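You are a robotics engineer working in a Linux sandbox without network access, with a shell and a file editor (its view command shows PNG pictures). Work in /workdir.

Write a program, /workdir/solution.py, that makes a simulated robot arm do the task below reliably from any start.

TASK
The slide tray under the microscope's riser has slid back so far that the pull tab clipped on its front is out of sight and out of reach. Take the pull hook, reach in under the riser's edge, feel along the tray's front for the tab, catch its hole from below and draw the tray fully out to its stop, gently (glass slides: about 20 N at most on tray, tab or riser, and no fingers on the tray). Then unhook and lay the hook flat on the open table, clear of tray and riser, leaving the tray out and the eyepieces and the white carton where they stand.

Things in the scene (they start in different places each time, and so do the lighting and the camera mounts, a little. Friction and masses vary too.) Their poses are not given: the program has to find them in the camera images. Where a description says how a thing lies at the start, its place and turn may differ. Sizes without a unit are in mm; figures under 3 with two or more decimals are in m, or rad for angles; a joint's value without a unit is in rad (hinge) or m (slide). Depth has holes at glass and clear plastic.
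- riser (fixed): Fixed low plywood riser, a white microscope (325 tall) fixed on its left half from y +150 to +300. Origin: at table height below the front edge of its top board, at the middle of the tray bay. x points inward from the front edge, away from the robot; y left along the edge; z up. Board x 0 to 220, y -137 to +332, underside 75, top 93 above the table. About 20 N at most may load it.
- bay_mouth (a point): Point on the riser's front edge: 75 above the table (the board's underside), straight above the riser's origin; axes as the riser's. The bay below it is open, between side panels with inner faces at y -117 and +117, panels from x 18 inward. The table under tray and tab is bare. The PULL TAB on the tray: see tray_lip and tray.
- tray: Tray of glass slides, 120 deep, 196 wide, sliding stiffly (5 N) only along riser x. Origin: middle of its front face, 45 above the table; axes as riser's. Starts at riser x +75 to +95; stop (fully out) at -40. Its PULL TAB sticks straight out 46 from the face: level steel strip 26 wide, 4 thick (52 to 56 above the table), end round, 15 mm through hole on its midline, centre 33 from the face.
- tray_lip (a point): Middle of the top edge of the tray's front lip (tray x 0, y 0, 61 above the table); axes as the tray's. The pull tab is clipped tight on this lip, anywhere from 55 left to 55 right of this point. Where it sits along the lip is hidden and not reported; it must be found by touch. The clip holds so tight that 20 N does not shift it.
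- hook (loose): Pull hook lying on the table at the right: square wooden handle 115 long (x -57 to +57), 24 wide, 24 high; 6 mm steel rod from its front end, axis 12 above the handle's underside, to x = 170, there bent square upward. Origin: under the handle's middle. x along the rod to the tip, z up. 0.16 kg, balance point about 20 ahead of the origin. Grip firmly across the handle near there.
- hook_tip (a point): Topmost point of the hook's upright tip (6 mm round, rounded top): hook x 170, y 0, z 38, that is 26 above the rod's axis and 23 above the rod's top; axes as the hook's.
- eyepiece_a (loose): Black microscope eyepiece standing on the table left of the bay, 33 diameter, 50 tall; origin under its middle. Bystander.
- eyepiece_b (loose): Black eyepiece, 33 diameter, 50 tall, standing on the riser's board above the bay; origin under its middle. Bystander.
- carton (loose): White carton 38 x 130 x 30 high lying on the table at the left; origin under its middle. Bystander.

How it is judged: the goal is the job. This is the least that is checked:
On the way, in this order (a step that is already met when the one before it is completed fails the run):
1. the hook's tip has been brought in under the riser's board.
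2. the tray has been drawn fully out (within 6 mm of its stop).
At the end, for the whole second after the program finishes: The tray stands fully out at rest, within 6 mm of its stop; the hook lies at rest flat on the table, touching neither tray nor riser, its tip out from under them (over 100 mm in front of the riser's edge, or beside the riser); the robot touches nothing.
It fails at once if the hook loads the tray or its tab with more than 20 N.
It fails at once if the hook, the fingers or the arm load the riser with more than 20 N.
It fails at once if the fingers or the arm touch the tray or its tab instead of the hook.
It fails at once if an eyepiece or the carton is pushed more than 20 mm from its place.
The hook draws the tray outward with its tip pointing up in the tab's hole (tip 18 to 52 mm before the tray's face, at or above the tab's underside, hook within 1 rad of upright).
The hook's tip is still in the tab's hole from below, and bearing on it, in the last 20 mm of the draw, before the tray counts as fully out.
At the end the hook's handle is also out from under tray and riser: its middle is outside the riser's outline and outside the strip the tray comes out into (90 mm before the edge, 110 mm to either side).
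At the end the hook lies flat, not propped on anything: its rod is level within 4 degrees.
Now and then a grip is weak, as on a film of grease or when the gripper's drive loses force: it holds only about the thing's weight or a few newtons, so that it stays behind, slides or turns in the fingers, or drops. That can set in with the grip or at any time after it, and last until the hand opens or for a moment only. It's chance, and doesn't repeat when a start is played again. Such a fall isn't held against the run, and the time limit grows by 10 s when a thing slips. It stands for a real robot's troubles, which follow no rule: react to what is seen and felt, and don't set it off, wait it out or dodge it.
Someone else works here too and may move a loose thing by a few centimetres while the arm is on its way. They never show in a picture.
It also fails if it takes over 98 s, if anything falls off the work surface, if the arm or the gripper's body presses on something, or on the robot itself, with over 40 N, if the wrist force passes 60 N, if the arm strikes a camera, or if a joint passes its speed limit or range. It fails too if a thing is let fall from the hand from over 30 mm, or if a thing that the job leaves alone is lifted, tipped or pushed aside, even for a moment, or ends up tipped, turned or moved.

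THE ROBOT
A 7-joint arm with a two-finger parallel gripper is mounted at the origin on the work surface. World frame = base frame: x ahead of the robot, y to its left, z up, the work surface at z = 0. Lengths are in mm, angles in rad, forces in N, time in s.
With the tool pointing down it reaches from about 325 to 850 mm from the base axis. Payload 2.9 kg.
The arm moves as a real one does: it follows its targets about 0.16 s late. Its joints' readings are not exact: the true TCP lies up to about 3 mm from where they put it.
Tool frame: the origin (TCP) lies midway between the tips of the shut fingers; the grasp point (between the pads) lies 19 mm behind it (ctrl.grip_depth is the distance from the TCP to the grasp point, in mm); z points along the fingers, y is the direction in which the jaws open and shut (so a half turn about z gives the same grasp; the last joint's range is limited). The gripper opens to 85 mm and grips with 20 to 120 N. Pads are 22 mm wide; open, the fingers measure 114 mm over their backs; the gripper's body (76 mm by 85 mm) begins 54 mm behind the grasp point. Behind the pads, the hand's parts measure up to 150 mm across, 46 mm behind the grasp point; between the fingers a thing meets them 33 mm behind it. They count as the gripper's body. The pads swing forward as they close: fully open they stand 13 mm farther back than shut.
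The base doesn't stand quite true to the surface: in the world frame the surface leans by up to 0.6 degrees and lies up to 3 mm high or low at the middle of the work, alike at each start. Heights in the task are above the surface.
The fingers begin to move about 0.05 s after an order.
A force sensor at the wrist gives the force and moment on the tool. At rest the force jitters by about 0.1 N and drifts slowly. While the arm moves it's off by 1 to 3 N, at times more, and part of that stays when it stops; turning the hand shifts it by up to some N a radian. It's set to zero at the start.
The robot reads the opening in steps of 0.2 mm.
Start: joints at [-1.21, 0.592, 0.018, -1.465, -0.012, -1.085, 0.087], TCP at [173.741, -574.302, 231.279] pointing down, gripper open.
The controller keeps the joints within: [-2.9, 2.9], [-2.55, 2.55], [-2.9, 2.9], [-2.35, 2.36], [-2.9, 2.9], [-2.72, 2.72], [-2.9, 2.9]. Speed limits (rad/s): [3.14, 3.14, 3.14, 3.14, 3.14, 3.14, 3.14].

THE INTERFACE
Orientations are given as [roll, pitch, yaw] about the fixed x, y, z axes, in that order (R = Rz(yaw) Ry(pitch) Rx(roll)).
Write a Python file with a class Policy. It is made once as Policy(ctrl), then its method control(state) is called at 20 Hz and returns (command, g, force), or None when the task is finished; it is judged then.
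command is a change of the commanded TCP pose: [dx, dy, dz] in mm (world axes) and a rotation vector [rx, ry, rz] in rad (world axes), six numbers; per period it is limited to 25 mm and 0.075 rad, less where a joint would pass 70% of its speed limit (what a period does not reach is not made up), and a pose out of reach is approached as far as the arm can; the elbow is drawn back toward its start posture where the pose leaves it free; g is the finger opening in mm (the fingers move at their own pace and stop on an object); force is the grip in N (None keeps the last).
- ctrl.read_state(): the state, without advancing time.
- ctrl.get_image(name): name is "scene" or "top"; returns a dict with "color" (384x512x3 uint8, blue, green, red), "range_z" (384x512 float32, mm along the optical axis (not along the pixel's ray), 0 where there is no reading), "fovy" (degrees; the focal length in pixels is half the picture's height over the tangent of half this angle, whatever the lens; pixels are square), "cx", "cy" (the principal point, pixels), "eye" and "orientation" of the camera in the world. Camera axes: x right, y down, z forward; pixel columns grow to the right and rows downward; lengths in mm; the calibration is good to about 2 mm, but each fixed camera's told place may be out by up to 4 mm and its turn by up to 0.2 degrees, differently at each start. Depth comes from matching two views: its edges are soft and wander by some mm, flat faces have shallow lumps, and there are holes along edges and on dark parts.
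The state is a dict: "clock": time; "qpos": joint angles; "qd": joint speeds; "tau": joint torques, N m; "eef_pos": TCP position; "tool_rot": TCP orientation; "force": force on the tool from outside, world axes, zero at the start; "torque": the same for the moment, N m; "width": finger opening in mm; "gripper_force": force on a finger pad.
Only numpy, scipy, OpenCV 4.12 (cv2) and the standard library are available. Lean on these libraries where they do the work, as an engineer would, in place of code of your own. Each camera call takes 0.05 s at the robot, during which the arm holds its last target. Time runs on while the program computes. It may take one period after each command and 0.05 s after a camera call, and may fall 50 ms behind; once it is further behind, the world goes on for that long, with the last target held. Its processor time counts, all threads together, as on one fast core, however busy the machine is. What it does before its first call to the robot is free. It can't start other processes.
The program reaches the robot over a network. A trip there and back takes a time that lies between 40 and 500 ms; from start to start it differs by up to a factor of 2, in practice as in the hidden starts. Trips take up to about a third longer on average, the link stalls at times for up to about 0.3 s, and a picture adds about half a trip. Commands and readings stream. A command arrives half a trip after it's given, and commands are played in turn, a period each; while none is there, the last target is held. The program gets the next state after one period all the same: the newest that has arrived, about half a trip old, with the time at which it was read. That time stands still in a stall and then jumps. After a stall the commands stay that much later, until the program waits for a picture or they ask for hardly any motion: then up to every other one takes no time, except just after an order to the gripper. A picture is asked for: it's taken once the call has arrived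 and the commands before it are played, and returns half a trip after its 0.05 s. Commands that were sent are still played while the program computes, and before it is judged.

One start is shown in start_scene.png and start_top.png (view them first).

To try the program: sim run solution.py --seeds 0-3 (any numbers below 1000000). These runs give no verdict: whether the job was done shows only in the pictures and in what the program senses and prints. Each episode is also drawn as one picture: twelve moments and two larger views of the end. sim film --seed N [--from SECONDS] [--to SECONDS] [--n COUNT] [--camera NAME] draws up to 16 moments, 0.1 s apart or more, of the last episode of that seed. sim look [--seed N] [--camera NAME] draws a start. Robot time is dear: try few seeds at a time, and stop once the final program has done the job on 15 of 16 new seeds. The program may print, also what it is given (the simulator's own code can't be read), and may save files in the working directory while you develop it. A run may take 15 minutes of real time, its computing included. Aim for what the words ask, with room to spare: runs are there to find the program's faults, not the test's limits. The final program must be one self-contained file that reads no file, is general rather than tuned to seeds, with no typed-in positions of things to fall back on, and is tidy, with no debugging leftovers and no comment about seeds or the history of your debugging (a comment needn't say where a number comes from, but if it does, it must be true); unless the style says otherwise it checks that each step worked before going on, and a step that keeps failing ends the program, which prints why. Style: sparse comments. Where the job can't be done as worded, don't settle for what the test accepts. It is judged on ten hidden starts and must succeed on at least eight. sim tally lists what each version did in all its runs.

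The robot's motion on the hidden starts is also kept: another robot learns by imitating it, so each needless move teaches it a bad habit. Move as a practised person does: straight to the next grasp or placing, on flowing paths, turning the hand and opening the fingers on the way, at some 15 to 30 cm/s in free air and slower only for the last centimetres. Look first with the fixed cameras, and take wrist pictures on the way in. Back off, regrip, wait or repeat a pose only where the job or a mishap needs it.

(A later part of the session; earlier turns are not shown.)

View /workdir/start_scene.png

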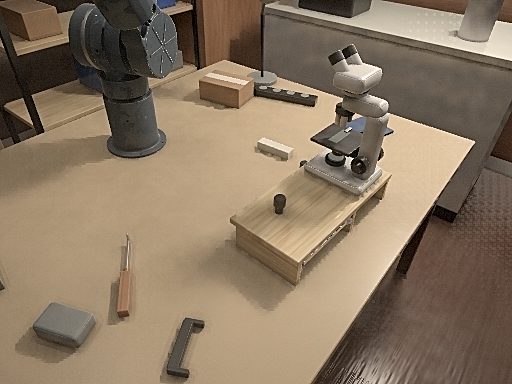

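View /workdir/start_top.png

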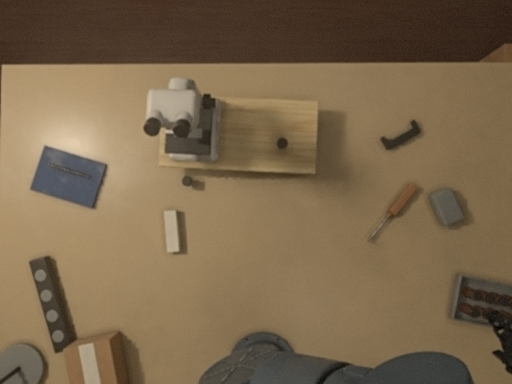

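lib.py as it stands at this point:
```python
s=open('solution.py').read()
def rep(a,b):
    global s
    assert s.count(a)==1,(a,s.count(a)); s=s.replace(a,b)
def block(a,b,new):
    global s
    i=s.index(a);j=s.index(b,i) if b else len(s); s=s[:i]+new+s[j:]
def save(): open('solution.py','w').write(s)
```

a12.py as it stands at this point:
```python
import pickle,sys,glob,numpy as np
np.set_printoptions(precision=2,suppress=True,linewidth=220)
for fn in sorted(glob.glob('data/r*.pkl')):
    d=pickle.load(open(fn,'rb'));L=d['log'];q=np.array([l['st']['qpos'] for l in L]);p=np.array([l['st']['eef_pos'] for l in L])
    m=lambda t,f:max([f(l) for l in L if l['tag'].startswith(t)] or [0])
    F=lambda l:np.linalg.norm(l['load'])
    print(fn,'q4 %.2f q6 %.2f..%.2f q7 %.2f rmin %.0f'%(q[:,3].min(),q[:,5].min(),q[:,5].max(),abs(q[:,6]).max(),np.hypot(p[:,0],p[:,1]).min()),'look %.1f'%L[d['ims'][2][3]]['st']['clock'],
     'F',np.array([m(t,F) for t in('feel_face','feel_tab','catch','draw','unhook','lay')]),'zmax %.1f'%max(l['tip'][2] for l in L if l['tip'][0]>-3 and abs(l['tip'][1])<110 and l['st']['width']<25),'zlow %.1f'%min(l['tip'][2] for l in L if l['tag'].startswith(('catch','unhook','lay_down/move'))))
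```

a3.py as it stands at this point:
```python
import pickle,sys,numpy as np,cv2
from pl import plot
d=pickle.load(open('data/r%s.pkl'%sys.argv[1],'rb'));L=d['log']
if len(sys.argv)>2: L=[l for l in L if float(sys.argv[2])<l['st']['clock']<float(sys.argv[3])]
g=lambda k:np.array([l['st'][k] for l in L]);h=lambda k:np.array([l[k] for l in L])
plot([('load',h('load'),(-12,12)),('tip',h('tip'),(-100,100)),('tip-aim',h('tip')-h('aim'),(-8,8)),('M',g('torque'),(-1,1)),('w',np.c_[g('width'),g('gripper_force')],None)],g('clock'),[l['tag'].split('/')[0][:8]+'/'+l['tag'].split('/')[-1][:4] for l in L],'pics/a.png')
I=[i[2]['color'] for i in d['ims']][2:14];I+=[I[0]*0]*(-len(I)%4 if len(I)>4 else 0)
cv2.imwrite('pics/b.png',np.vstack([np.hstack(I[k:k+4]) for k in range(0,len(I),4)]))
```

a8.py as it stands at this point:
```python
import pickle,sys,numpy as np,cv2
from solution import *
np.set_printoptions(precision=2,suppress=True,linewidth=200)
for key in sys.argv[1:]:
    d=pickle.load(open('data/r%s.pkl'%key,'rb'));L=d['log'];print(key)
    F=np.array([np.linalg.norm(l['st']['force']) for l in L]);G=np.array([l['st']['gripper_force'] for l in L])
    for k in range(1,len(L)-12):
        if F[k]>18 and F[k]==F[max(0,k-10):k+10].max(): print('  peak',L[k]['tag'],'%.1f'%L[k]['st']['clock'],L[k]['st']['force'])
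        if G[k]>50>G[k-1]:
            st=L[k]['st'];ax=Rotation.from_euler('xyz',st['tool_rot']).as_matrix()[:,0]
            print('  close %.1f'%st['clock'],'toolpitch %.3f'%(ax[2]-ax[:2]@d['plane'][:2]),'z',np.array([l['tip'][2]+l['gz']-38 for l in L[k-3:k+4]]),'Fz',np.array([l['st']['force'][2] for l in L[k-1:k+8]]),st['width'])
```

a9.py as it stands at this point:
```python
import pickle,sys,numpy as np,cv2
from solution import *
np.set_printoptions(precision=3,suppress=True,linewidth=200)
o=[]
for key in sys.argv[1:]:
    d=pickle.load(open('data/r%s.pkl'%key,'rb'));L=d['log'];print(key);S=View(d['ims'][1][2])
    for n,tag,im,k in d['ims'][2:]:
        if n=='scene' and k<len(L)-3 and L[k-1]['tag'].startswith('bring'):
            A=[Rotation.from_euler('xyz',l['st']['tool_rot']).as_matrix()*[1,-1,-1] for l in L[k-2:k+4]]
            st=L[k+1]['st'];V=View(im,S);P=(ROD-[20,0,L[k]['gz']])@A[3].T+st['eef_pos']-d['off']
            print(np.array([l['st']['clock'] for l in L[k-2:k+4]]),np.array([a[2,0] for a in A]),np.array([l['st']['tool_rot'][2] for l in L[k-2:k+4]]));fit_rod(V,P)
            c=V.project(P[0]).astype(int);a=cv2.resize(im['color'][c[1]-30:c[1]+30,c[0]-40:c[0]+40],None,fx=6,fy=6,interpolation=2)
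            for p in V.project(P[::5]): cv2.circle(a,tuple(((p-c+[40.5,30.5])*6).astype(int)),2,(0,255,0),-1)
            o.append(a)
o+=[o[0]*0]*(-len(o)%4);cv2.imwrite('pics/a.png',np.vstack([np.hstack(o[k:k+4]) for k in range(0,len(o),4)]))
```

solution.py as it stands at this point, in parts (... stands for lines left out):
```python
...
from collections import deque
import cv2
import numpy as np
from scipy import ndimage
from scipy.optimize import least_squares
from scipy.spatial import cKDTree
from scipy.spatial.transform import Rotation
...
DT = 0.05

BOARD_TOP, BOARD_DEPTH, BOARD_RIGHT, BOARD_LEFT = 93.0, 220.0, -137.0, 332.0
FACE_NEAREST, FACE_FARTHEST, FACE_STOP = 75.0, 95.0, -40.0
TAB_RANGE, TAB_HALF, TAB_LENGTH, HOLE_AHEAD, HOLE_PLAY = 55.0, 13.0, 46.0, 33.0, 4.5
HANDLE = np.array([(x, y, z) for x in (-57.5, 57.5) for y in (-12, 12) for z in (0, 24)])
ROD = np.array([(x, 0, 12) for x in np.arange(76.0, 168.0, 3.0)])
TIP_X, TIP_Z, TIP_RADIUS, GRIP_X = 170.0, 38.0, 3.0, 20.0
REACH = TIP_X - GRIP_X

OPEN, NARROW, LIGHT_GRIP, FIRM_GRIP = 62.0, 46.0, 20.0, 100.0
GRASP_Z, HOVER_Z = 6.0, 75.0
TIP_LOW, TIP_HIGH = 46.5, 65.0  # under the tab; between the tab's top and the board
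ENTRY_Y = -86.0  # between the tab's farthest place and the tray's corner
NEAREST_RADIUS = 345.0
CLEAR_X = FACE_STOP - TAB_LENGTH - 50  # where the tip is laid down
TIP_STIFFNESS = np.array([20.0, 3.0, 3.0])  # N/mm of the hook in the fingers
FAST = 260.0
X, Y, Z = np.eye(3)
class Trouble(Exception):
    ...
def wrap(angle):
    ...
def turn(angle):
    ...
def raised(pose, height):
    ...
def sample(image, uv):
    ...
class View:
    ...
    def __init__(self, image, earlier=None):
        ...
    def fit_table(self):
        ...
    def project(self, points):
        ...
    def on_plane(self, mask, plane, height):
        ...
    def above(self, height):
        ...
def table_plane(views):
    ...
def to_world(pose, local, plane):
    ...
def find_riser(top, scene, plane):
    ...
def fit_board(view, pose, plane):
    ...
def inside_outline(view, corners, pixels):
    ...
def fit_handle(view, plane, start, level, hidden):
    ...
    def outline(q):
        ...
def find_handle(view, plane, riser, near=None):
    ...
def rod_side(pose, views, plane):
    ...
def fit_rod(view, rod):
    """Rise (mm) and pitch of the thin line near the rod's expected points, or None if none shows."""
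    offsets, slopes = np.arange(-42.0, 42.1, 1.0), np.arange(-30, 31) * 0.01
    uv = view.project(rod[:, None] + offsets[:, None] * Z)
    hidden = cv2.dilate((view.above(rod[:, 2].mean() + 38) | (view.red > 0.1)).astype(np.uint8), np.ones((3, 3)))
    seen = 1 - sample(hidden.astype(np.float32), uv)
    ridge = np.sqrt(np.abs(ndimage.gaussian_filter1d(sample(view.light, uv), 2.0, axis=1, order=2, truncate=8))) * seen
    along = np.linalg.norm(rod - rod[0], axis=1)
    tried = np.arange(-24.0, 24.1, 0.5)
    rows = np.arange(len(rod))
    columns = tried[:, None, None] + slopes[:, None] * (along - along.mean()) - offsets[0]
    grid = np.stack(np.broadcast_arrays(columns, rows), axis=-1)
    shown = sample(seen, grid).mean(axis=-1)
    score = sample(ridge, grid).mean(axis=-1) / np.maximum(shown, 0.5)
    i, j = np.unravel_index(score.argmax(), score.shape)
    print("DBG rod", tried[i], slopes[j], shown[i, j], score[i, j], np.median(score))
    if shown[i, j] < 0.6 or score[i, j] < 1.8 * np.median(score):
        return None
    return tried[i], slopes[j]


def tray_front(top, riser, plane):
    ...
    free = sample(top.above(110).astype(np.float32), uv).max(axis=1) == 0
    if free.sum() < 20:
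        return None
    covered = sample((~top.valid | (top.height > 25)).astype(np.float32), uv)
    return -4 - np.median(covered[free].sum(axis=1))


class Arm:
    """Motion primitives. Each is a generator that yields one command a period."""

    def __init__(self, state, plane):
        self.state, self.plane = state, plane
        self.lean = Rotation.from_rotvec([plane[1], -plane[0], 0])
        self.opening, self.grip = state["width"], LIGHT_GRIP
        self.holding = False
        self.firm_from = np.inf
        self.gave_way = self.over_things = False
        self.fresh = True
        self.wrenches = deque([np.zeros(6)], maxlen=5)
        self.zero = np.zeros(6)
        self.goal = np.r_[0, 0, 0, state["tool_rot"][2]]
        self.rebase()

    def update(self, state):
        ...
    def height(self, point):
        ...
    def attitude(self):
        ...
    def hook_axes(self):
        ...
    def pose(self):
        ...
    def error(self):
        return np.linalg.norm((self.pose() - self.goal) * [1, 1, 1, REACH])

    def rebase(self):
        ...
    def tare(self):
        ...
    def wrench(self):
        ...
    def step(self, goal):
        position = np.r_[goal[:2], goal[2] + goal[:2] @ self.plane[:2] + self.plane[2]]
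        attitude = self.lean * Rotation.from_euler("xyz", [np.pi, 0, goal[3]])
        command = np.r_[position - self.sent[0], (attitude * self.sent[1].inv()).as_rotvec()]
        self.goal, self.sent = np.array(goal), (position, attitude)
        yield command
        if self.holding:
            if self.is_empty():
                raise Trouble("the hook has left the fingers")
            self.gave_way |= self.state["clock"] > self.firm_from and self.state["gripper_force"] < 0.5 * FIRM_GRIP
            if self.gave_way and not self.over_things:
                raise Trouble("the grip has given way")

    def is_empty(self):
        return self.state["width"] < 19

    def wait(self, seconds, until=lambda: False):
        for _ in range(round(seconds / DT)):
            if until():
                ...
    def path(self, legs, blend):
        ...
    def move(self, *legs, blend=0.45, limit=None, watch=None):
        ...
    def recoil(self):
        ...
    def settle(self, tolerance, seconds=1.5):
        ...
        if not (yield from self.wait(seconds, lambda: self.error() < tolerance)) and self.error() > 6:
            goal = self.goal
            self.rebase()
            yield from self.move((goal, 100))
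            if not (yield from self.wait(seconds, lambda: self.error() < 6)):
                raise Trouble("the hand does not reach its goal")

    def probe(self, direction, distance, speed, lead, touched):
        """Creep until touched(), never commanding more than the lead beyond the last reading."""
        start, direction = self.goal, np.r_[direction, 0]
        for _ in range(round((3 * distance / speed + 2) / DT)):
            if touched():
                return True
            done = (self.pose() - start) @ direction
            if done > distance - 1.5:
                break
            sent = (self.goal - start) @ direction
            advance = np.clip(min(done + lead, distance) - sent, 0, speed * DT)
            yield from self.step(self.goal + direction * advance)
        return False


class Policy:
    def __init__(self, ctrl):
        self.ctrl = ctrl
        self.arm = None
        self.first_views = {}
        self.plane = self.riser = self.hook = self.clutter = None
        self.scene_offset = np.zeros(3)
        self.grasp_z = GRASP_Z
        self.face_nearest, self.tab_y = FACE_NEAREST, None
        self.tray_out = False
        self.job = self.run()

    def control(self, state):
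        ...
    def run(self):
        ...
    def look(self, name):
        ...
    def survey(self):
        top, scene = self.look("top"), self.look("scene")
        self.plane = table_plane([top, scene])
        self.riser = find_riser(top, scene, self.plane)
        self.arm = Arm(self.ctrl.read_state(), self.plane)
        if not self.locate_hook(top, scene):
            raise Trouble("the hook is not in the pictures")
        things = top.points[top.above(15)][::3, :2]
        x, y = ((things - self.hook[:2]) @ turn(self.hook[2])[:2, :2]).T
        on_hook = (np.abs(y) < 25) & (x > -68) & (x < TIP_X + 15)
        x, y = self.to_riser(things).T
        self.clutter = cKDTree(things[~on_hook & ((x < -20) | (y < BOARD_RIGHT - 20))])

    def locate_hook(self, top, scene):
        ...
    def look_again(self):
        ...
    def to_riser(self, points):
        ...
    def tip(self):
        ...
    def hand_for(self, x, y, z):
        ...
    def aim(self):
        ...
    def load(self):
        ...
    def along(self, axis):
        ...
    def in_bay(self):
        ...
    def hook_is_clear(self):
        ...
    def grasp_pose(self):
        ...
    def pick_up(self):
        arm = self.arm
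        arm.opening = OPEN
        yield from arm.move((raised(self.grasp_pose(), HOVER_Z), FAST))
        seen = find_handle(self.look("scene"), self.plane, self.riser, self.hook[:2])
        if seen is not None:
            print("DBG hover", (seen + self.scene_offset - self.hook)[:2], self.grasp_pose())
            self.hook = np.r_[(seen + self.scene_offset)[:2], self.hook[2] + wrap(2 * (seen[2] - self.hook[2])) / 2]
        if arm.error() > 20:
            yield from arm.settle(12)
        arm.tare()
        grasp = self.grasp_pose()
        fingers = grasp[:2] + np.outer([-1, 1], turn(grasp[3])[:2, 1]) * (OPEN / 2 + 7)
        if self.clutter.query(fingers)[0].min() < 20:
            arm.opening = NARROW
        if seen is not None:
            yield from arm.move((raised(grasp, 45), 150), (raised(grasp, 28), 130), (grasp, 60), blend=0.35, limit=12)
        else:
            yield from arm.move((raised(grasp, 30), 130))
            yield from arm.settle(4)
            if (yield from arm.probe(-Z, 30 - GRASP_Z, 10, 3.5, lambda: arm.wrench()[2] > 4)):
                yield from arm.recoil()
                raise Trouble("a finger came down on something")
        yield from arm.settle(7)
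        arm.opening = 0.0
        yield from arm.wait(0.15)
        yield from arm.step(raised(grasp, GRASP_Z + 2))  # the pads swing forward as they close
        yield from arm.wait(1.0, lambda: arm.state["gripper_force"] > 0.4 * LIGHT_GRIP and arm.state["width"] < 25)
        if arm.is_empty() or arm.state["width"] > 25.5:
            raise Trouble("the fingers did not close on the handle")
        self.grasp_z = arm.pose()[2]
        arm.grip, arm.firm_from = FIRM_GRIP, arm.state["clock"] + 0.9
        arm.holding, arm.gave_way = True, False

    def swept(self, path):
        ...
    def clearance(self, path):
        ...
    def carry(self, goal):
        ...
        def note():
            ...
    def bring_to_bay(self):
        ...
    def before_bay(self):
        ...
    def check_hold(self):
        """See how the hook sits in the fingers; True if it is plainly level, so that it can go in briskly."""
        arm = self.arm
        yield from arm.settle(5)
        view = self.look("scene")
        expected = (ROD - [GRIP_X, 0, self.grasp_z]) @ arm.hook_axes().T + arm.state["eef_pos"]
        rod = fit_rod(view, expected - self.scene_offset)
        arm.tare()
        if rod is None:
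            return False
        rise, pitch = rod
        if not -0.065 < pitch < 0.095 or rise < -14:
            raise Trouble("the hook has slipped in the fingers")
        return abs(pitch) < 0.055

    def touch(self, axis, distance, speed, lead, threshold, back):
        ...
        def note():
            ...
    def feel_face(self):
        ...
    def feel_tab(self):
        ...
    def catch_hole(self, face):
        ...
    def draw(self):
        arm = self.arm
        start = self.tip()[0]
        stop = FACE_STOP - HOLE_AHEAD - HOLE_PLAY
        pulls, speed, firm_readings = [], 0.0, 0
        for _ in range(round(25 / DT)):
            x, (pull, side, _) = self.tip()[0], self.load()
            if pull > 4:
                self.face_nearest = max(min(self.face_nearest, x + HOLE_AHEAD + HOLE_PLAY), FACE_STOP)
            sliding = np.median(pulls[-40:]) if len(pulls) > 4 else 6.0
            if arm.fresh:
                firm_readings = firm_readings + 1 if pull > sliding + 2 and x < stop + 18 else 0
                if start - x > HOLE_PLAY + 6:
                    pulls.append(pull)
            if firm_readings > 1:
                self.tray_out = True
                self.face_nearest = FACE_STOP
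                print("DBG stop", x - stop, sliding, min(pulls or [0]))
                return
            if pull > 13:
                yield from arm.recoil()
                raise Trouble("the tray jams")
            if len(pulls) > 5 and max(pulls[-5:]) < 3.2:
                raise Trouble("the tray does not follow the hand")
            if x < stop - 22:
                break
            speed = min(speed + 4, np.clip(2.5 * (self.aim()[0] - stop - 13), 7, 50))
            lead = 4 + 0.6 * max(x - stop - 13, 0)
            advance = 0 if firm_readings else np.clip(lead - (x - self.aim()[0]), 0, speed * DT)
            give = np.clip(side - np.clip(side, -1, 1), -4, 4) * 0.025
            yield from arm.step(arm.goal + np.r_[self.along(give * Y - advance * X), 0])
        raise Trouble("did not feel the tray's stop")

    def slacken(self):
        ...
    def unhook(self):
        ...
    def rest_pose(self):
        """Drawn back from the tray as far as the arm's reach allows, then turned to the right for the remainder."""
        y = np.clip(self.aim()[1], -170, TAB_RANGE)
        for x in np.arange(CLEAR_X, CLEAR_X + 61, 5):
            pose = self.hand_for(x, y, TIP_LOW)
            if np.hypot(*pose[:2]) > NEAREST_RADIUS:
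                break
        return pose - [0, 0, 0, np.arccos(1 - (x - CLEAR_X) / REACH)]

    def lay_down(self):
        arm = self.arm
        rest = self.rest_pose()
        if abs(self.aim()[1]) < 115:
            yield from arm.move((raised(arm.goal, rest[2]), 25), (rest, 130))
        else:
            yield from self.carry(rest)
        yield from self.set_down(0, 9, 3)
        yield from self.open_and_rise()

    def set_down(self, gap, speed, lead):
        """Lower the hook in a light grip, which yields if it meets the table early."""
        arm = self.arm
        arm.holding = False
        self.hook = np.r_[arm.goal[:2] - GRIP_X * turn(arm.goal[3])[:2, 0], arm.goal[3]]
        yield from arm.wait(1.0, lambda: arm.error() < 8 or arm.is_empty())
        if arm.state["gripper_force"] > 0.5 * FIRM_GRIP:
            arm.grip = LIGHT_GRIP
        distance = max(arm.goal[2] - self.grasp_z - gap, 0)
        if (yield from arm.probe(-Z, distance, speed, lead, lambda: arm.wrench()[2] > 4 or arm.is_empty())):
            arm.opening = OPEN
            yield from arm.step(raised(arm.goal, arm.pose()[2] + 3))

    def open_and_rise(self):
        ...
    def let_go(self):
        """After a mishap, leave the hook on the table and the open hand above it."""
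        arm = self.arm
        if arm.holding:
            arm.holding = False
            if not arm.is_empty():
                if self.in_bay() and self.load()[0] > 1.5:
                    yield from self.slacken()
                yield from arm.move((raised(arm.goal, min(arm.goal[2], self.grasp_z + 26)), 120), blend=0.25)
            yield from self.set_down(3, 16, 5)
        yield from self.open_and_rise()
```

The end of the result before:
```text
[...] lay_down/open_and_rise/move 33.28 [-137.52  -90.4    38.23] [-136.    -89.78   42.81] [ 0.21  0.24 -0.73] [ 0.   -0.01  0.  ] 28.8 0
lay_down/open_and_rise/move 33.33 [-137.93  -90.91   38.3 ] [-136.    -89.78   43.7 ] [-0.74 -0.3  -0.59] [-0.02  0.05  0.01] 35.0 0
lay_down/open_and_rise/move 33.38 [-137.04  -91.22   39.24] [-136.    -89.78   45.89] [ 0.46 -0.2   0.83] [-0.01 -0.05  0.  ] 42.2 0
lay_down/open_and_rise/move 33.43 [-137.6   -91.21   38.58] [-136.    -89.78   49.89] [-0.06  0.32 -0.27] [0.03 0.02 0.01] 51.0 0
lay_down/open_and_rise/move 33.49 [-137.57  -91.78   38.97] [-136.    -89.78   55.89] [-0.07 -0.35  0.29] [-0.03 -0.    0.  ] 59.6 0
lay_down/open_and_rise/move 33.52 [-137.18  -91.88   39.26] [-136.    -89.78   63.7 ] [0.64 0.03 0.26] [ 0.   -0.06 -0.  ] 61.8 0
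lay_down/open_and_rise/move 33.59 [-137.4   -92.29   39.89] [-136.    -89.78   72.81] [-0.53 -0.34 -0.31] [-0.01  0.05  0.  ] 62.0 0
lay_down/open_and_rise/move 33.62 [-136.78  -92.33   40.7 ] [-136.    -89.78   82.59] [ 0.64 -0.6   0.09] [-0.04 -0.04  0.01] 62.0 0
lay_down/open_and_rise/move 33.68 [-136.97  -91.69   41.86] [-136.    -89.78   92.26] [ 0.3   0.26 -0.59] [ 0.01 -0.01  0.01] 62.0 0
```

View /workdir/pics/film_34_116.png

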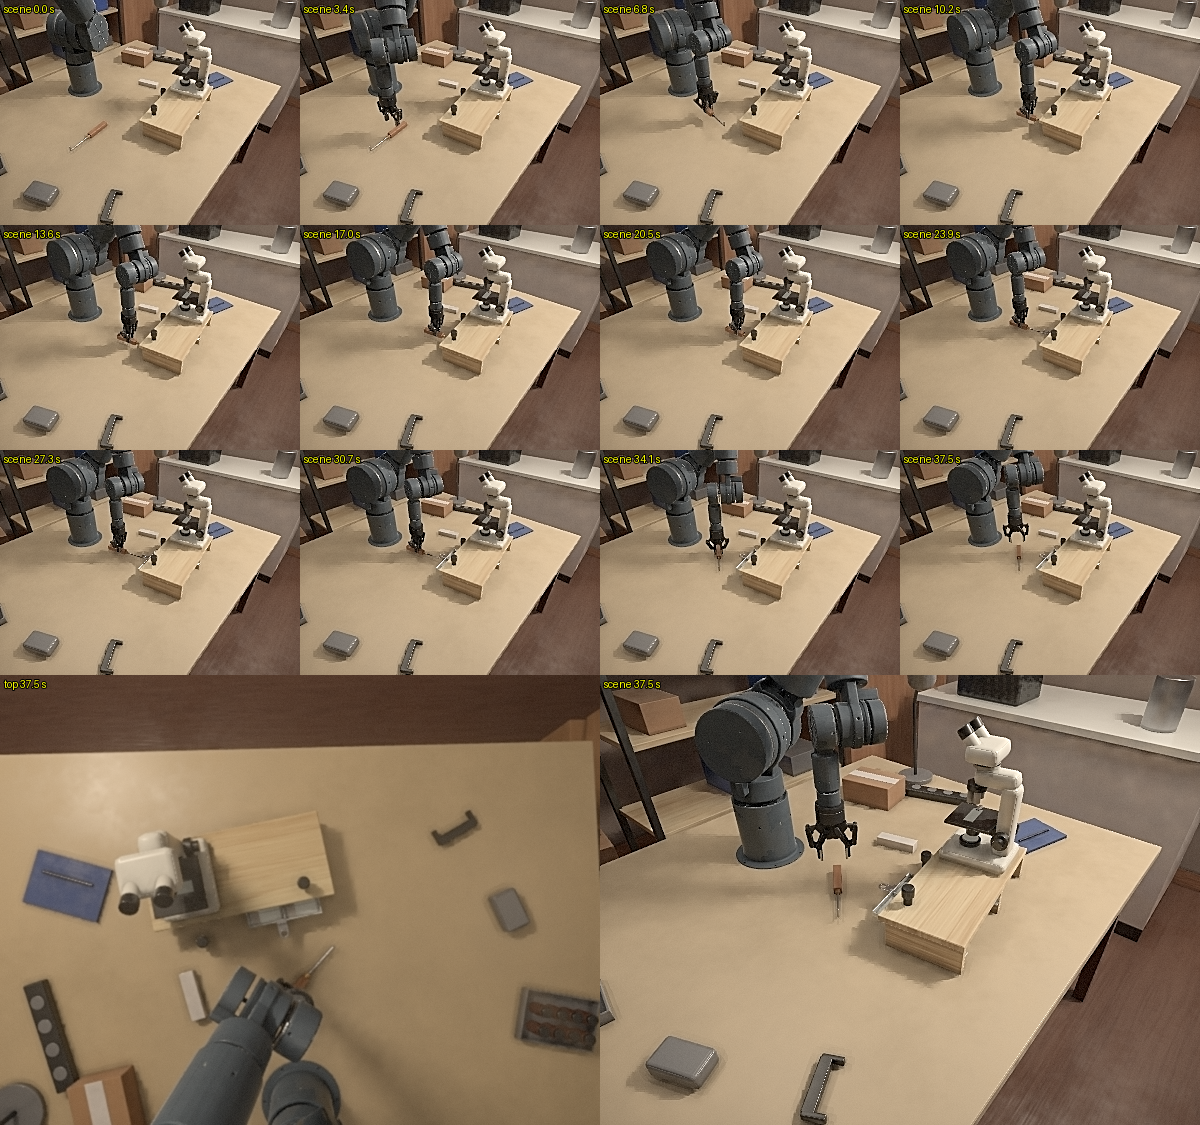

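```bash
cd /workdir; python3 - <<'E'
from lib import *
import lib
rep('''        if arm.state["gripper_force"] > 0.5 * FIRM_GRIP:
            arm.grip = LIGHT_GRIP
''','''        if arm.state["gripper_force"] > 0.8 * FIRM_GRIP:
            arm.opening = arm.state["width"] + PAD_SQUEEZE
''')
rep("GRASP_Z, HOVER_Z =","PAD_SQUEEZE = 1.7  # opening that takes a firm grip back to a light one\nGRASP_Z, HOVER_Z =")
rep("self.set_down(0, 9, 3)","self.set_down(2.5, 10, 3.5)")
rep("self.set_down(3, 16, 5)","self.set_down(4, 14, 4.5)")
rep('''        arm.grip, arm.firm_from = FIRM_GRIP, arm.state["clock"] + 0.9
''','''        arm.firm_from = arm.state["clock"] + 1.1
''')
rep('''        self.goal, self.sent = np.array(goal), (position, attitude)
''','''        self.goal, self.sent = np.array(goal), (position, attitude)
        if self.holding:
            self.grip = min(self.grip + 16, FIRM_GRIP)
''')
rep('''TIP_X, TIP_Z, TIP_RADIUS, GRIP_X = 170.0, 38.0, 3.0, 20.0
REACH = TIP_X - GRIP_X
''','''TIP_X, TIP_Z, TIP_RADIUS, BALANCE_X = 170.0, 38.0, 3.0, 20.0
TIP_AT_STOP = FACE_STOP - HOLE_AHEAD - HOLE_PLAY
''')
rep("[1, 1, 1, REACH]","[1, 1, 1, 150]")
rep("        stop = FACE_STOP - HOLE_AHEAD - HOLE_PLAY\n","        stop = TIP_AT_STOP\n")
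lib.s=lib.s.replace("GRIP_X","self.grip_x").replace("REACH","self.reach")
rep('''        self.grasp_z = GRASP_Z
''','''        self.grasp_z, self.grip_x, self.reach = GRASP_Z, BALANCE_X, TIP_X - BALANCE_X
''')
rep('''        self.arm = Arm(self.ctrl''','''        # With the riser close to the base, a grip farther forward keeps the end of the draw within reach.
        radius = min(np.hypot(*self.hand_for(TIP_AT_STOP, y, 0)[:2]) for y in (-TAB_RANGE, 0, TAB_RANGE))
        self.grip_x += np.clip(315 - radius, 0, 15)
        self.reach = TIP_X - self.grip_x
        self.arm = Arm(self.ctrl''')
rep("for x in np.arange(CLEAR_X, CLEAR_X + 61, 5):","for x in np.arange(CLEAR_X, TIP_AT_STOP, 5):")
save()
E
cat solution.py wrap.txt fault.txt > devf.py; cat solution.py wrap.txt > dev.py; rm data/r*; sim run dev.py --seeds 116,121; sim run devf.py --seeds 2,4,6; python3 a12.py
```

```text
seed 116: ran (102.89 s, 0.17 s of it while the program computed)
  peaks (forces smoothed over 0.04 s; joint_speed as a share of its limit): {'wrist_N': 24.8, 'joint_speed': 0.26}
  printed:
    DBG hover [ 0.434 -1.362] [ 379.105 -249.424    6.      -1.483]
    DBG rod 4.0 0.08 0.8815823 0.1345765 0.053171076
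    At 32.2 s: the tray does not follow the hand
    DBG front -4.266571
    DBG hover [-0.058 -0.531] [403.945  21.217   6.      0.173]
    DBG rod 6.0 0.06 0.46482614 0.09930924 0.036115885
    At 76.0 s: did not feel the tray's stop
    DBG front -30.031158
    DBG hover [-0.388  0.072] [330.959   4.437   6.      0.208]
    DBG rod 2.0 0.07 1.0 0.11319028 0.049368896
    DBG stop -3.1903530628932657 4.976907919247773 4.746220712194972
    DBG front -41.122265
    DBG end [-133.684 -105.338]
    Done: the tray is out and the hook lies on the table.
    key 527_35 riser [527.873  35.974   0.175] tab 5.415898118131558 hook0 [ 376.03  -214.559    4.8  ]
seed 121: ran (35.58 s)
  peaks (forces smoothed over 0.04 s; joint_speed as a share of its limit): {'wrist_N': 10.66, 'joint_speed': 0.19}; upsets: ['hook was moved 15 mm at 2.4 s']
  printed:
    DBG hover [10.297 10.26 ] [ 491.237 -308.555    6.       0.391]
    DBG rod 0.5 0.02 0.95840424 0.17867039 0.059624266
    DBG stop -0.518344336419247 4.970016182669726 4.6629977536902505
    DBG front -41.89569
    DBG end [-136.903  -85.635]
    Done: the tray is out and the hook lies on the table.
    key 565_-31 riser [565.821 -31.106   0.035] tab 30.252413968475626 hook0 [ 472.746 -316.176    0.391]
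seed 116 drawn, picture: /workdir/pics/film_36_116.png
seed 121 drawn, picture: /workdir/pics/film_36_121.png
2 run
seed 2: ran (53.18 s, 0.06 s of it while the program computed)
  peaks (forces smoothed over 0.04 s; joint_speed as a share of its limit): {'wrist_N': 10.88, 'joint_speed': 0.31}; upsets: ['hook was moved 19 mm at 2.5 s']
  printed:
    DBG hover [16.905 -8.682] [ 363.168 -298.64     6.       1.216]
    DBG rod 5.0 0.02 0.87056994 0.13862579 0.072614364
    FAULT draw 26.1917
    At 26.8 s: the tray does not follow the hand
    DBG front -4.0
    DBG hover [0.443 0.204] [436.164 -37.903   6.     -0.113]
    DBG rod 4.0 0.02 0.53960174 0.14152692 0.05955325
    DBG stop -0.643527489250971 5.158982999965923 5.009490645837748
    DBG front -40.21095
    DBG end [-137.504  -62.363]
    Done: the tray is out and the hook lies on the table.
    key 594_-79 riser [594.471 -79.14   -0.165] tab 18.800622639804626 hook0 [ 356.217 -317.393    1.216]
seed 4: ran (45.02 s, 0.08 s of it while the program computed)
  peaks (forces smoothed over 0.04 s; joint_speed as a share of its limit): {'wrist_N': 24.88, 'joint_speed': 0.26}
  printed:
    DBG hover [ 0.211 -0.639] [ 414.8   -187.956    6.      -2.28 ]
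    At 6.6 s: the grip has given way
    DBG front -4.0
    DBG hover [0.05  0.021] [ 409.462 -113.836    6.      -1.442]
    DBG rod 5.0 0.0 1.0 0.15634437 0.061819814
    DBG stop -0.5458125126377098 5.003539679917504 4.252130379120252
    FAULT lay 40.4333
    DBG front -43.375877
    DBG end [-125.936  -56.049]
    Done: the tray is out and the hook lies on the table.
    key 618_44 riser [618.283  44.25   -0.168] tab -14.18524444602616 hook0 [ 427.817 -172.772    4.004]
seed 6: ran (54.18 s, 0.06 s of it while the program computed)
  peaks (forces smoothed over 0.04 s; joint_speed as a share of its limit): {'wrist_N': 14.28, 'joint_speed': 0.19}
  printed:
    DBG hover [ 0.008 -0.596] [ 381.069 -345.587    6.      -0.093]
    DBG rod -0.5 0.02 1.0 0.16128428 0.053713627
    FAULT late 26.7667
    At 27.4 s: the tray does not follow the hand
    DBG front -33.28272
    DBG hover [-0.733 -0.632] [402.249  16.384   6.     -0.197]
    DBG rod 1.0 0.0 1.0 0.16882575 0.05628409
    DBG stop 0.21383320323873534 4.976988503765547 4.753016597950479
    DBG front -41.97299
    DBG end [-145.756  -58.401]
    Done: the tray is out and the hook lies on the table.
    key 621_8 riser [621.459   8.351  -0.048] tab 12.282293126784147 hook0 [ 361.155 -343.727    6.19 ]
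seed 2 drawn, picture: /workdir/pics/film_39_2.png
seed 4 drawn, picture: /workdir/pics/film_39_4.png
seed 6 drawn, picture: /workdir/pics/film_39_6.png
3 run
data/r527_35.pkl q4 -2.30 q6 -1.09..-0.17 q7 0.87 rmin 306 look 2.5 F [ 6.3  11.77 11.84  7.14 10.75  3.01] zmax 69.1 zlow 44.3
data/r565_-31.pkl q4 -2.26 q6 -1.08..-0.21 q7 0.73 rmin 325 look 3.0 F [ 5.73  8.53  0.95  7.21 10.15  2.37] zmax 66.8 zlow 44.3
data/r594_-79.pkl q4 -2.18 q6 -1.09..-0.26 q7 1.75 rmin 336 look 3.4 F [ 5.82  9.45  1.42  7.71 10.88  2.22] zmax 69.5 zlow 45.4
data/r618_44.pkl q4 -2.21 q6 -1.09..-0.24 q7 1.72 rmin 339 look 3.1 F [ 5.55  8.66  1.2   7.31 12.48 27.98] zmax 68.7 zlow 43.9
data/r621_8.pkl q4 -2.20 q6 -1.09..-0.24 q7 0.53 rmin 339 look 2.6 F [ 5.95  9.61  1.25  7.73 12.53  1.79] zmax 67.2 zlow 43.9
```

```bash
cd /workdir; python3 a3.py 527_35 0 78; python3 a8.py 527_35; cp pics/a.png pics/c.png;  python3 a9.py 527_35
```

View /workdir/pics/c.png

```text
527_35
  close 4.7 toolpitch 0.000 z [6.61 6.59 6.68 6.75 6.8  6.85 6.9 ] Fz [ 5.64  9.87 12.96 16.85 16.33 16.79  5.5  -3.26 -3.11] 22.880000000000003
  close 38.5 toolpitch 0.002 z [6.73 6.75 6.79 6.86 6.98 7.03 7.12] Fz [17.72 18.32  4.81 18.8  19.55  6.81  1.7  -2.26 -1.56] 22.880000000000003
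  peak bring_to_bay/move 38.6 [-0.34  5.79 19.55]
  close 83.0 toolpitch 0.001 z [6.75 6.74 6.82 6.89 6.92 6.95 7.04] Fz [11.27 14.04 12.89 29.3  20.31 24.38 -1.87 -1.41 -1.36] 22.880000000000003
  peak bring_to_bay/move 83.1 [-1.02  4.13 29.3 ]
527_35
[7.375 7.442 7.475 7.992 8.067 8.125] [ 0.003  0.001 -0.002 -0.003 -0.003 -0.002] [0.172 0.176 0.176 0.174 0.174 0.174]
DBG rod 5.5 0.09 0.87610996 0.115493305 0.047999978
[40.15  40.2   40.258 40.575 40.625 40.675] [-0.014 -0.012 -0.009 -0.007 -0.008 -0.008] [0.171 0.172 0.173 0.174 0.174 0.174]
DBG rod 6.5 0.22 0.28445926 0.06979087 0.024642358
[84.825 84.867 84.908 85.283 85.342 85.4  ] [-0.01  -0.009 -0.008 -0.007 -0.007 -0.007] [0.172 0.173 0.173 0.174 0.174 0.174]
DBG rod 3.0 0.1 1.0 0.109465174 0.05041008
```

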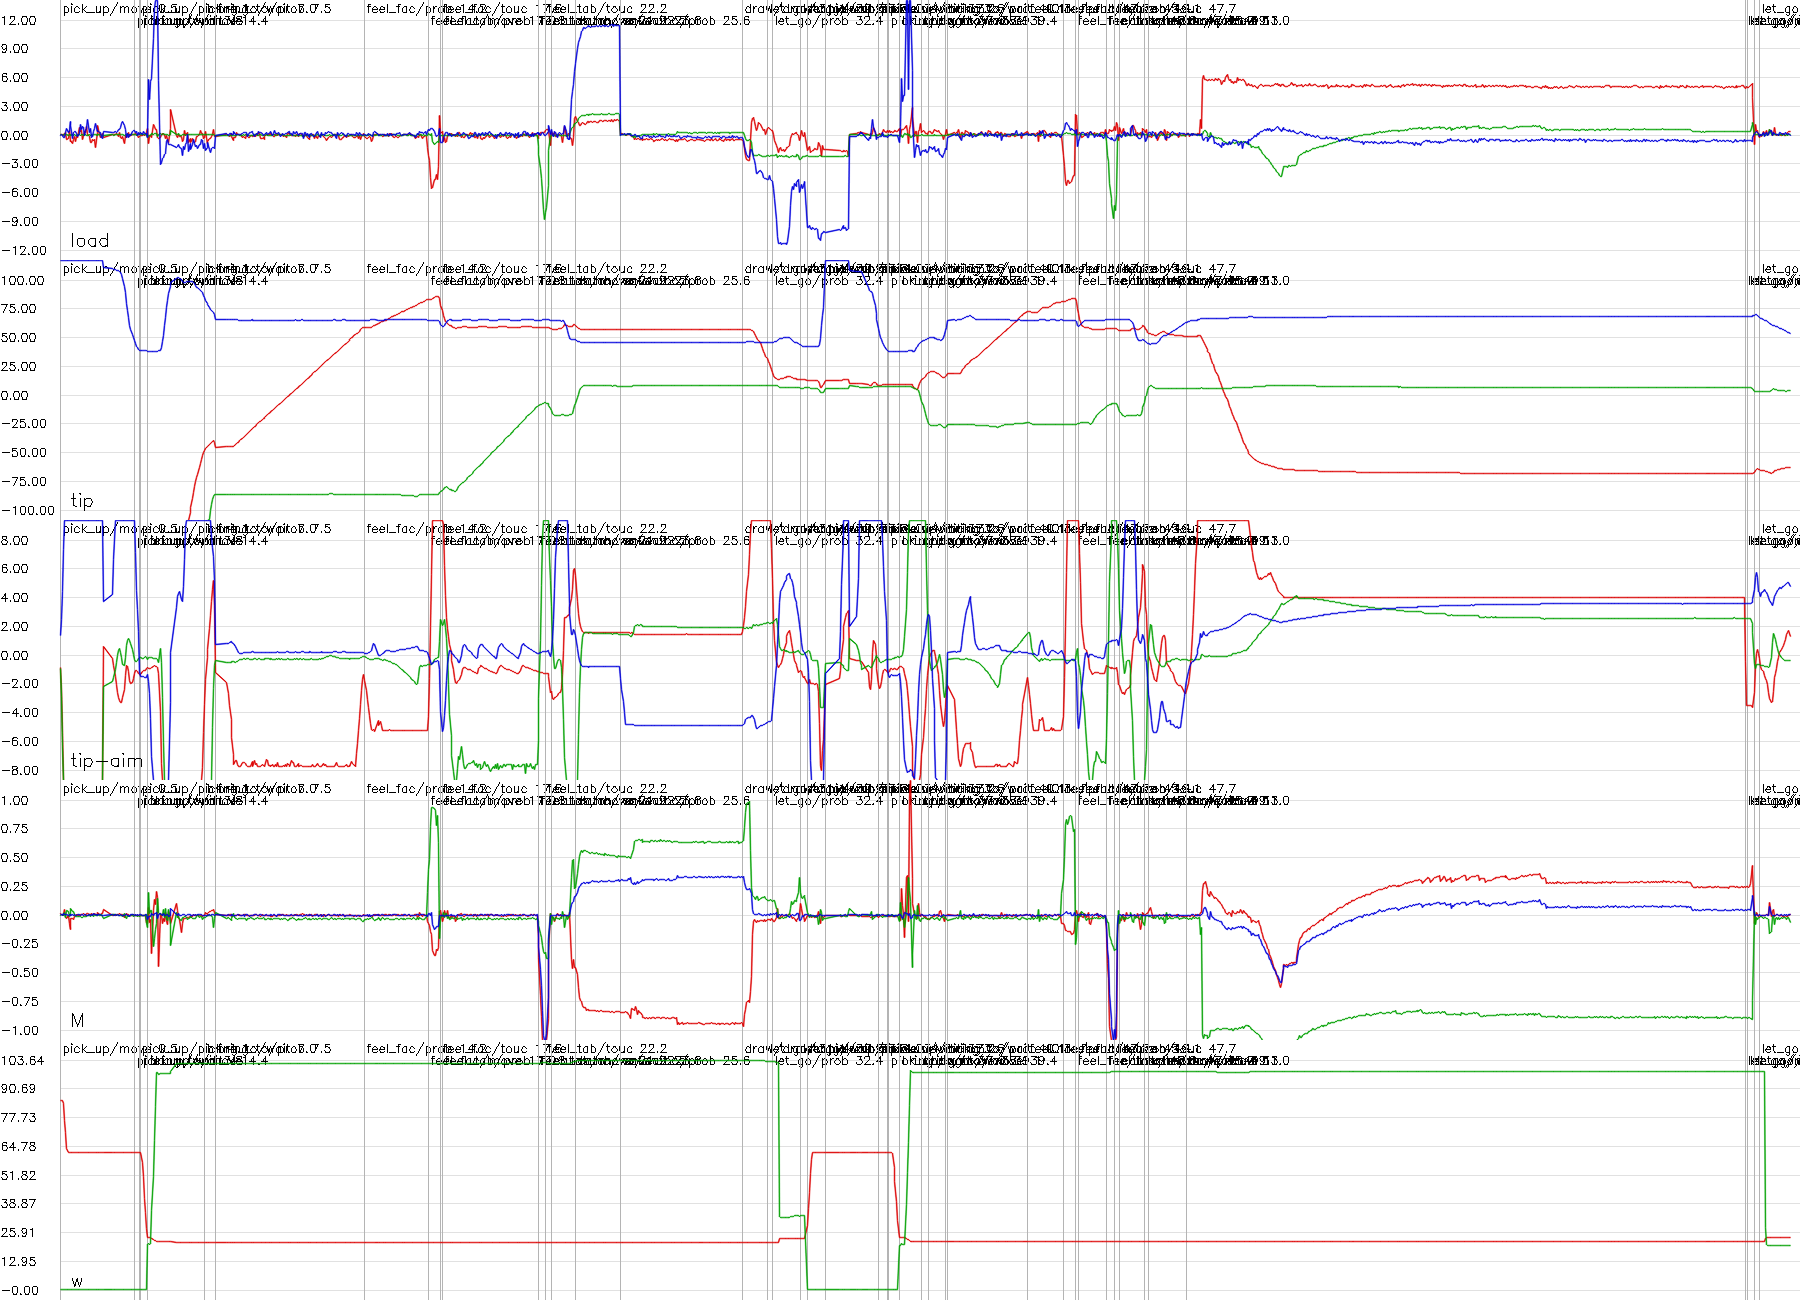

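```bash
cd /workdir; cat > a13.py <<'E'
import pickle,sys,glob,numpy as np,cv2,itertools
from solution import *
np.set_printoptions(precision=2,suppress=True,linewidth=220)
o=[]
for fn in sorted(glob.glob('data/r*.pkl')):
    d=pickle.load(open(fn,'rb'));L=d['log'];S=View(d['ims'][1][2]);gx=35 if '527' in fn else (24.5 if '565' in fn else 20)
    print(fn,[(k,len(list(g))) for k,g in itertools.groupby([round(l['st']['width'],1) for l in L if l['st']['width']<23])])
    for n,tag,im,k in d['ims'][2:]:
        if n=='scene' and k<len(L)-3 and L[k-1]['tag'].startswith('bring'):
            st=L[k+1]['st'];A=Rotation.from_euler('xyz',st['tool_rot']).as_matrix()*[1,-1,-1]
            V=View(im,S);P=(ROD-[gx,0,L[k]['gz']])@A.T+st['eef_pos']-d['off'];fit_rod(V,P)
            Q=(np.array([(x,0,12) for x in np.arange(-70,190,.5)])-[gx,0,L[k]['gz']])@A.T+st['eef_pos']-d['off']
            uv=V.project(Q[None]+np.arange(45,-35,-.5)[:,None,None]*Z).astype('f');a=cv2.remap(im['color'],uv[...,0],uv[...,1],2);a[90,::4]=(0,255,0);o.append(a)
o+=[o[0]*0]*(-len(o)%3);cv2.imwrite('pics/a.png',np.vstack([np.hstack(o[k:k+3]) for k in range(0,len(o),3)]))
L=pickle.load(open('data/r527_35.pkl','rb'))['log']
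for l in L:
    s=l['st']
    if 4.3<s['clock']<6.2: print('%.2f'%s['clock'],l['tip'][2].round(1),s['force'],s['torque'],'%.1f %.0f'%(s['width'],s['gripper_force']))
E
python3 a13.py
```

View /workdir/pics/a.png

```text
data/r527_35.pkl [(22.9, 1), (22.4, 1), (22.2, 1), (21.8, 18), (21.3, 530), (22.9, 1), (22.7, 1), (22.2, 1), (21.8, 760), (22.9, 1), (22.7, 1), (22.2, 1), (22.0, 2), (21.8, 307), (22.4, 1)]
DBG rod 4.0 0.08 0.8814786 0.13445598 0.053031206
DBG rod 6.0 0.06 0.46522498 0.09904912 0.03607955
DBG rod 1.5 0.07 1.0 0.11299986 0.049406197
data/r565_-31.pkl [(22.2, 1), (22.0, 1), (21.6, 519)]
DBG rod 0.5 0.02 0.9137512 0.17952183 0.059303623
data/r594_-79.pkl [(22.9, 1), (22.4, 1), (22.0, 1), (21.8, 393), (22.0, 12), (21.6, 1), (14.3, 1), (7.9, 1), (1.8, 1), (0.0, 5), (3.5, 1), (14.5, 1), (16.9, 1), (22.7, 2), (22.0, 2), (21.8, 340)]
DBG rod 5.5 0.02 0.87170273 0.13920896 0.07348814
DBG rod 4.5 0.04 0.54834676 0.14140517 0.059505127
data/r618_44.pkl [(22.9, 2), (22.2, 1), (21.8, 478), (22.0, 16), (21.1, 13)]
DBG rod 5.0 0.0 1.0 0.15709023 0.06194273
data/r621_8.pkl [(22.2, 2), (22.0, 1), (21.6, 420), (22.0, 12), (16.7, 1), (10.6, 1), (0.9, 1), (0.0, 5), (4.6, 1), (14.5, 1), (22.0, 1), (22.9, 1), (22.7, 1), (22.2, 2), (21.8, 335)]
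DBG rod -0.5 0.01 1.0 0.16117364 0.053886697
DBG rod 1.0 0.0 1.0 0.16892138 0.056269836
4.34 38.4 [ 0.11 -0.19 -0.02] [-0.    0.    0.01] 35.0 0
4.39 38.5 [ 0.5  -0.91 -0.11] [-0.06 -0.06  0.  ] 27.5 0
4.44 38.1 [ 0.91 -0.74 -0.49] [-0.08 -0.11 -0.04] 23.8 20
4.49 37.9 [-0.8   0.08  5.55] [ 0.07  0.19 -0.01] 23.8 21
4.53 38.0 [ 0.09 -0.36  3.5 ] [-0.07  0.01 -0.01] 23.8 21
4.58 37.9 [ 0.04 -0.39  5.3 ] [-0.04  0.04 -0.01] 23.8 21
4.63 38.0 [ 0.08 -1.52  5.64] [-0.34  0.04  0.01] 23.3 36
4.69 38.1 [1.18 0.13 9.87] [ 0.04 -0.27 -0.  ] 22.9 51
4.74 38.2 [ 0.93  0.36 12.96] [ 0.13 -0.2   0.01] 22.4 67
4.78 38.2 [ 0.54  0.39 16.85] [ 0.09 -0.13  0.01] 22.2 83
4.84 38.3 [ 0.55  0.74 16.33] [ 0.2  -0.07  0.02] 21.8 98
4.89 38.2 [-0.25  0.55 16.79] [ 0.15  0.14 -0.03] 21.8 98
4.93 38.3 [ 0.11 -2.54  5.5 ] [-0.44  0.02  0.  ] 21.8 97
5.00 38.7 [-0.28  0.54 -3.26] [0.01 0.01 0.01] 21.8 98
5.04 41.2 [ 0.05  0.54 -3.11] [0.01 0.   0.  ] 21.8 98
5.09 46.4 [ 0.37 -0.72 -2.65] [-0.07 -0.01 -0.  ] 21.8 98
5.13 51.6 [ 0.15 -0.19 -2.59] [-0.03  0.05  0.02] 21.8 98
5.19 60.1 [ 0.27 -0.74 -2.24] [-0.06 -0.03 -0.  ] 21.8 98
5.24 67.7 [-0.24 -0.22 -2.15] [ 0.02  0.05 -0.  ] 21.8 98
5.30 76.5 [ 0.15 -0.72 -0.86] [-0.05 -0.03  0.  ] 21.8 98
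5.34 82.3 [-0.22 -1.34 -0.74] [-0.08 -0.04  0.  ] 21.8 98
5.39 88.1 [-0.77  0.34 -1.27] [ 0.03  0.05 -0.01] 21.8 98
5.45 94.7 [ 0.77 -0.31 -1.23] [-0.01 -0.07 -0.  ] 21.8 98
5.48 98.2 [ 3.02 -1.21 -1.25] [-0.08 -0.26  0.06] 21.8 98
5.48 98.2 [ 3.02 -1.21 -1.25] [-0.08 -0.26  0.06] 21.8 98
5.48 98.2 [ 3.02 -1.21 -1.25] [-0.08 -0.26  0.06] 21.8 98
5.48 98.2 [ 3.02 -1.21 -1.25] [-0.08 -0.26  0.06] 21.8 98
5.48 98.2 [ 3.02 -1.21 -1.25] [-0.08 -0.26  0.06] 21.8 98
5.73 101.3 [-0.31  1.65 -1.5 ] [0.1  0.02 0.01] 21.3 102
5.79 101.9 [-0.2   0.26 -1.45] [ 0.03 -0.02 -0.  ] 21.3 102
5.84 101.9 [ 0.15 -0.17 -1.27] [-0.02 -0.01  0.01] 21.3 102
5.88 101.4 [-0.04 -0.29 -1.48] [-0.04 -0.04 -0.01] 21.3 102
5.94 100.0 [ 0.25 -2.19 -1.61] [-0.15 -0.05 -0.01] 21.3 102
5.99 98.6 [-0.36 -1.56 -2.34] [-0.07 -0.02  0.  ] 21.3 102
6.04 98.0 [-0.36 -0.26 -1.44] [-0.03 -0.02  0.  ] 21.3 102
6.09 98.0 [ 0.54 -0.23 -1.7 ] [-0.03 -0.02  0.  ] 21.3 102
6.12 98.1 [ 0.02 -0.1  -1.2 ] [-0.03 -0.02 -0.01] 21.3 102
6.19 98.7 [ 0.26 -0.14 -1.06] [-0.02 -0.03 -0.  ] 21.3 102
```

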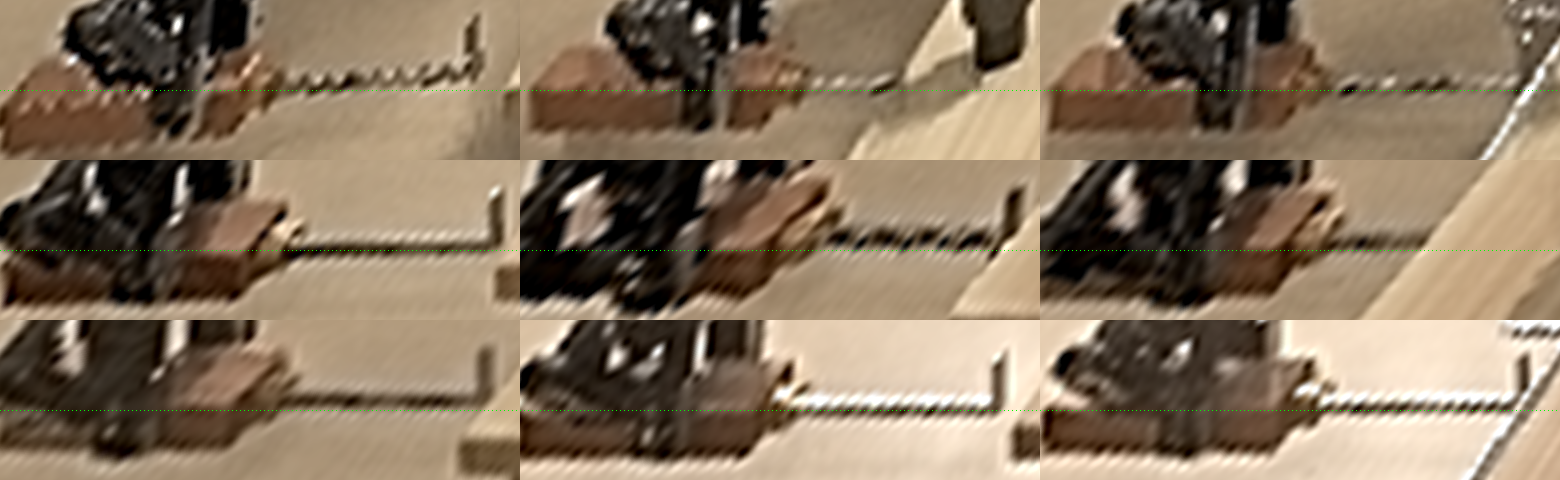

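```bash
cd /workdir; python3 - <<'E'
from lib import *
rep('''    ridge = np.sqrt(np.abs(ndimage.gaussian_filter1d(sample(view.light, uv), 2.0, axis=1, order=2, truncate=8))) * seen
''','''    bend = ndimage.gaussian_filter1d(sample(view.light, uv), 2.0, axis=1, order=2, truncate=8) * seen
    ridge = ndimage.gaussian_filter(bend ** 2, (1.0, 4.0)) ** 0.25 * seen
''')
rep('''        self.firm_from = np.inf
        self.gave_way = self.over_things = False
''','''        self.firm_by, self.firm_widths = np.inf, []
        self.gave_way = self.over_things = False
''')
block('''        if self.holding:
            if self.is_empty():''',"    def is_empty",'''        if self.holding:
            self.watch_grip()

    def hold(self):
        self.holding, self.gave_way = True, False
        self.firm_by, self.firm_widths = self.state["clock"] + 1.2, []

    def watch_grip(self):
        """A slip shows as a low pad force, or afterwards as pads that sit deeper on less of the handle."""
        force, width = self.state["gripper_force"], self.state["width"]
        if self.is_empty():
            raise Trouble("the hook has left the fingers")
        if len(self.firm_widths) > 2:
            self.gave_way |= force < 0.5 * FIRM_GRIP or width < self.firm_widths[-1] - 0.3
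        elif force > 0.9 * FIRM_GRIP and self.fresh:
            self.firm_widths.append(width)
        elif self.state["clock"] > self.firm_by and force < 0.5 * FIRM_GRIP:
            self.gave_way = True
        if self.gave_way and not self.over_things:
            raise Trouble("the grip has given way")

''')
rep('''        arm.firm_from = arm.state["clock"] + 1.1
        arm.holding, arm.gave_way = True, False
''','''        arm.hold()
''')
rep('''class Arm:''','''class Leash:
    """How far a command may run ahead of the readings; it lengthens while joint friction holds the arm still."""

    def __init__(self):
        self.recent, self.extra = deque(maxlen=12), 0.0

    def length(self, lead, progress, fresh):
        if fresh:
            self.recent.append(progress)
            stuck = len(self.recent) == self.recent.maxlen and progress - self.recent[0] < 1.2
            self.extra = np.clip(self.extra + (0.12 if stuck else -0.05), 0, 10)
        return lead + self.extra


class Arm:''')
block("    def probe(","class Policy",'''    def probe(self, direction, distance, speed, lead, touched):
        """Creep until touched() (True) or to the end of the distance (False), keeping close to the readings."""
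        start, direction, leash = self.goal, np.r_[direction, 0], Leash()
        for _ in range(round((3 * max(distance, 0) / speed + 3) / DT)):
            if touched():
                return True
            done, sent = (self.pose() - start) @ direction, (self.goal - start) @ direction
            if done > distance - 1.5:
                break
            allowed = min(done + leash.length(lead, done, self.fresh), distance + leash.extra)
            yield from self.step(self.goal + direction * np.clip(allowed - sent, 0, speed * DT))
        return False


''')
rep("pulls, speed, firm_readings = [], 0.0, 0","pulls, speed, firm_readings, leash = [], 0.0, 0, Leash()")
rep("lead = 4 + 0.6 * max(x - stop - 13, 0)","lead = leash.length(4 + 0.6 * max(x - stop - 13, 0), -x, arm.fresh)")
rep('''            arm.tare()
            if not (yield from arm.probe(Z, TIP_HIGH - TIP_LOW, 16, 5, lambda: self.load()[2] < -2)):
                return
''','''            if arm.wrench()[2] > 4:
                raise Trouble("the handle drags on the table")
            arm.tare()
            blocked = yield from arm.probe(Z, TIP_HIGH - TIP_LOW, 16, 5.5, lambda: self.load()[2] < -2)
            if not blocked and self.tip()[2] > TIP_HIGH - 4:
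                return
''')
save()
E
python3 a13.py | grep rod
```

```text
DBG rod 4.0 0.08 0.8814786 0.118779466 0.07111577
DBG rod 8.0 0.15 0.4824324 0.09288325 0.051145893
DBG rod 2.0 0.03 1.0 0.10513075 0.06416384
DBG rod 0.5 0.02 0.9137512 0.1429688 0.08376611
DBG rod 5.5 -0.02 0.8644926 0.13414466 0.08786691
DBG rod 4.0 0.02 0.54045784 0.1182939 0.07151244
DBG rod 5.0 0.0 1.0 0.12779179 0.07919012
DBG rod 0.0 0.0 1.0 0.13089603 0.076474965
DBG rod 1.0 0.0 1.0 0.13642773 0.0806958
```

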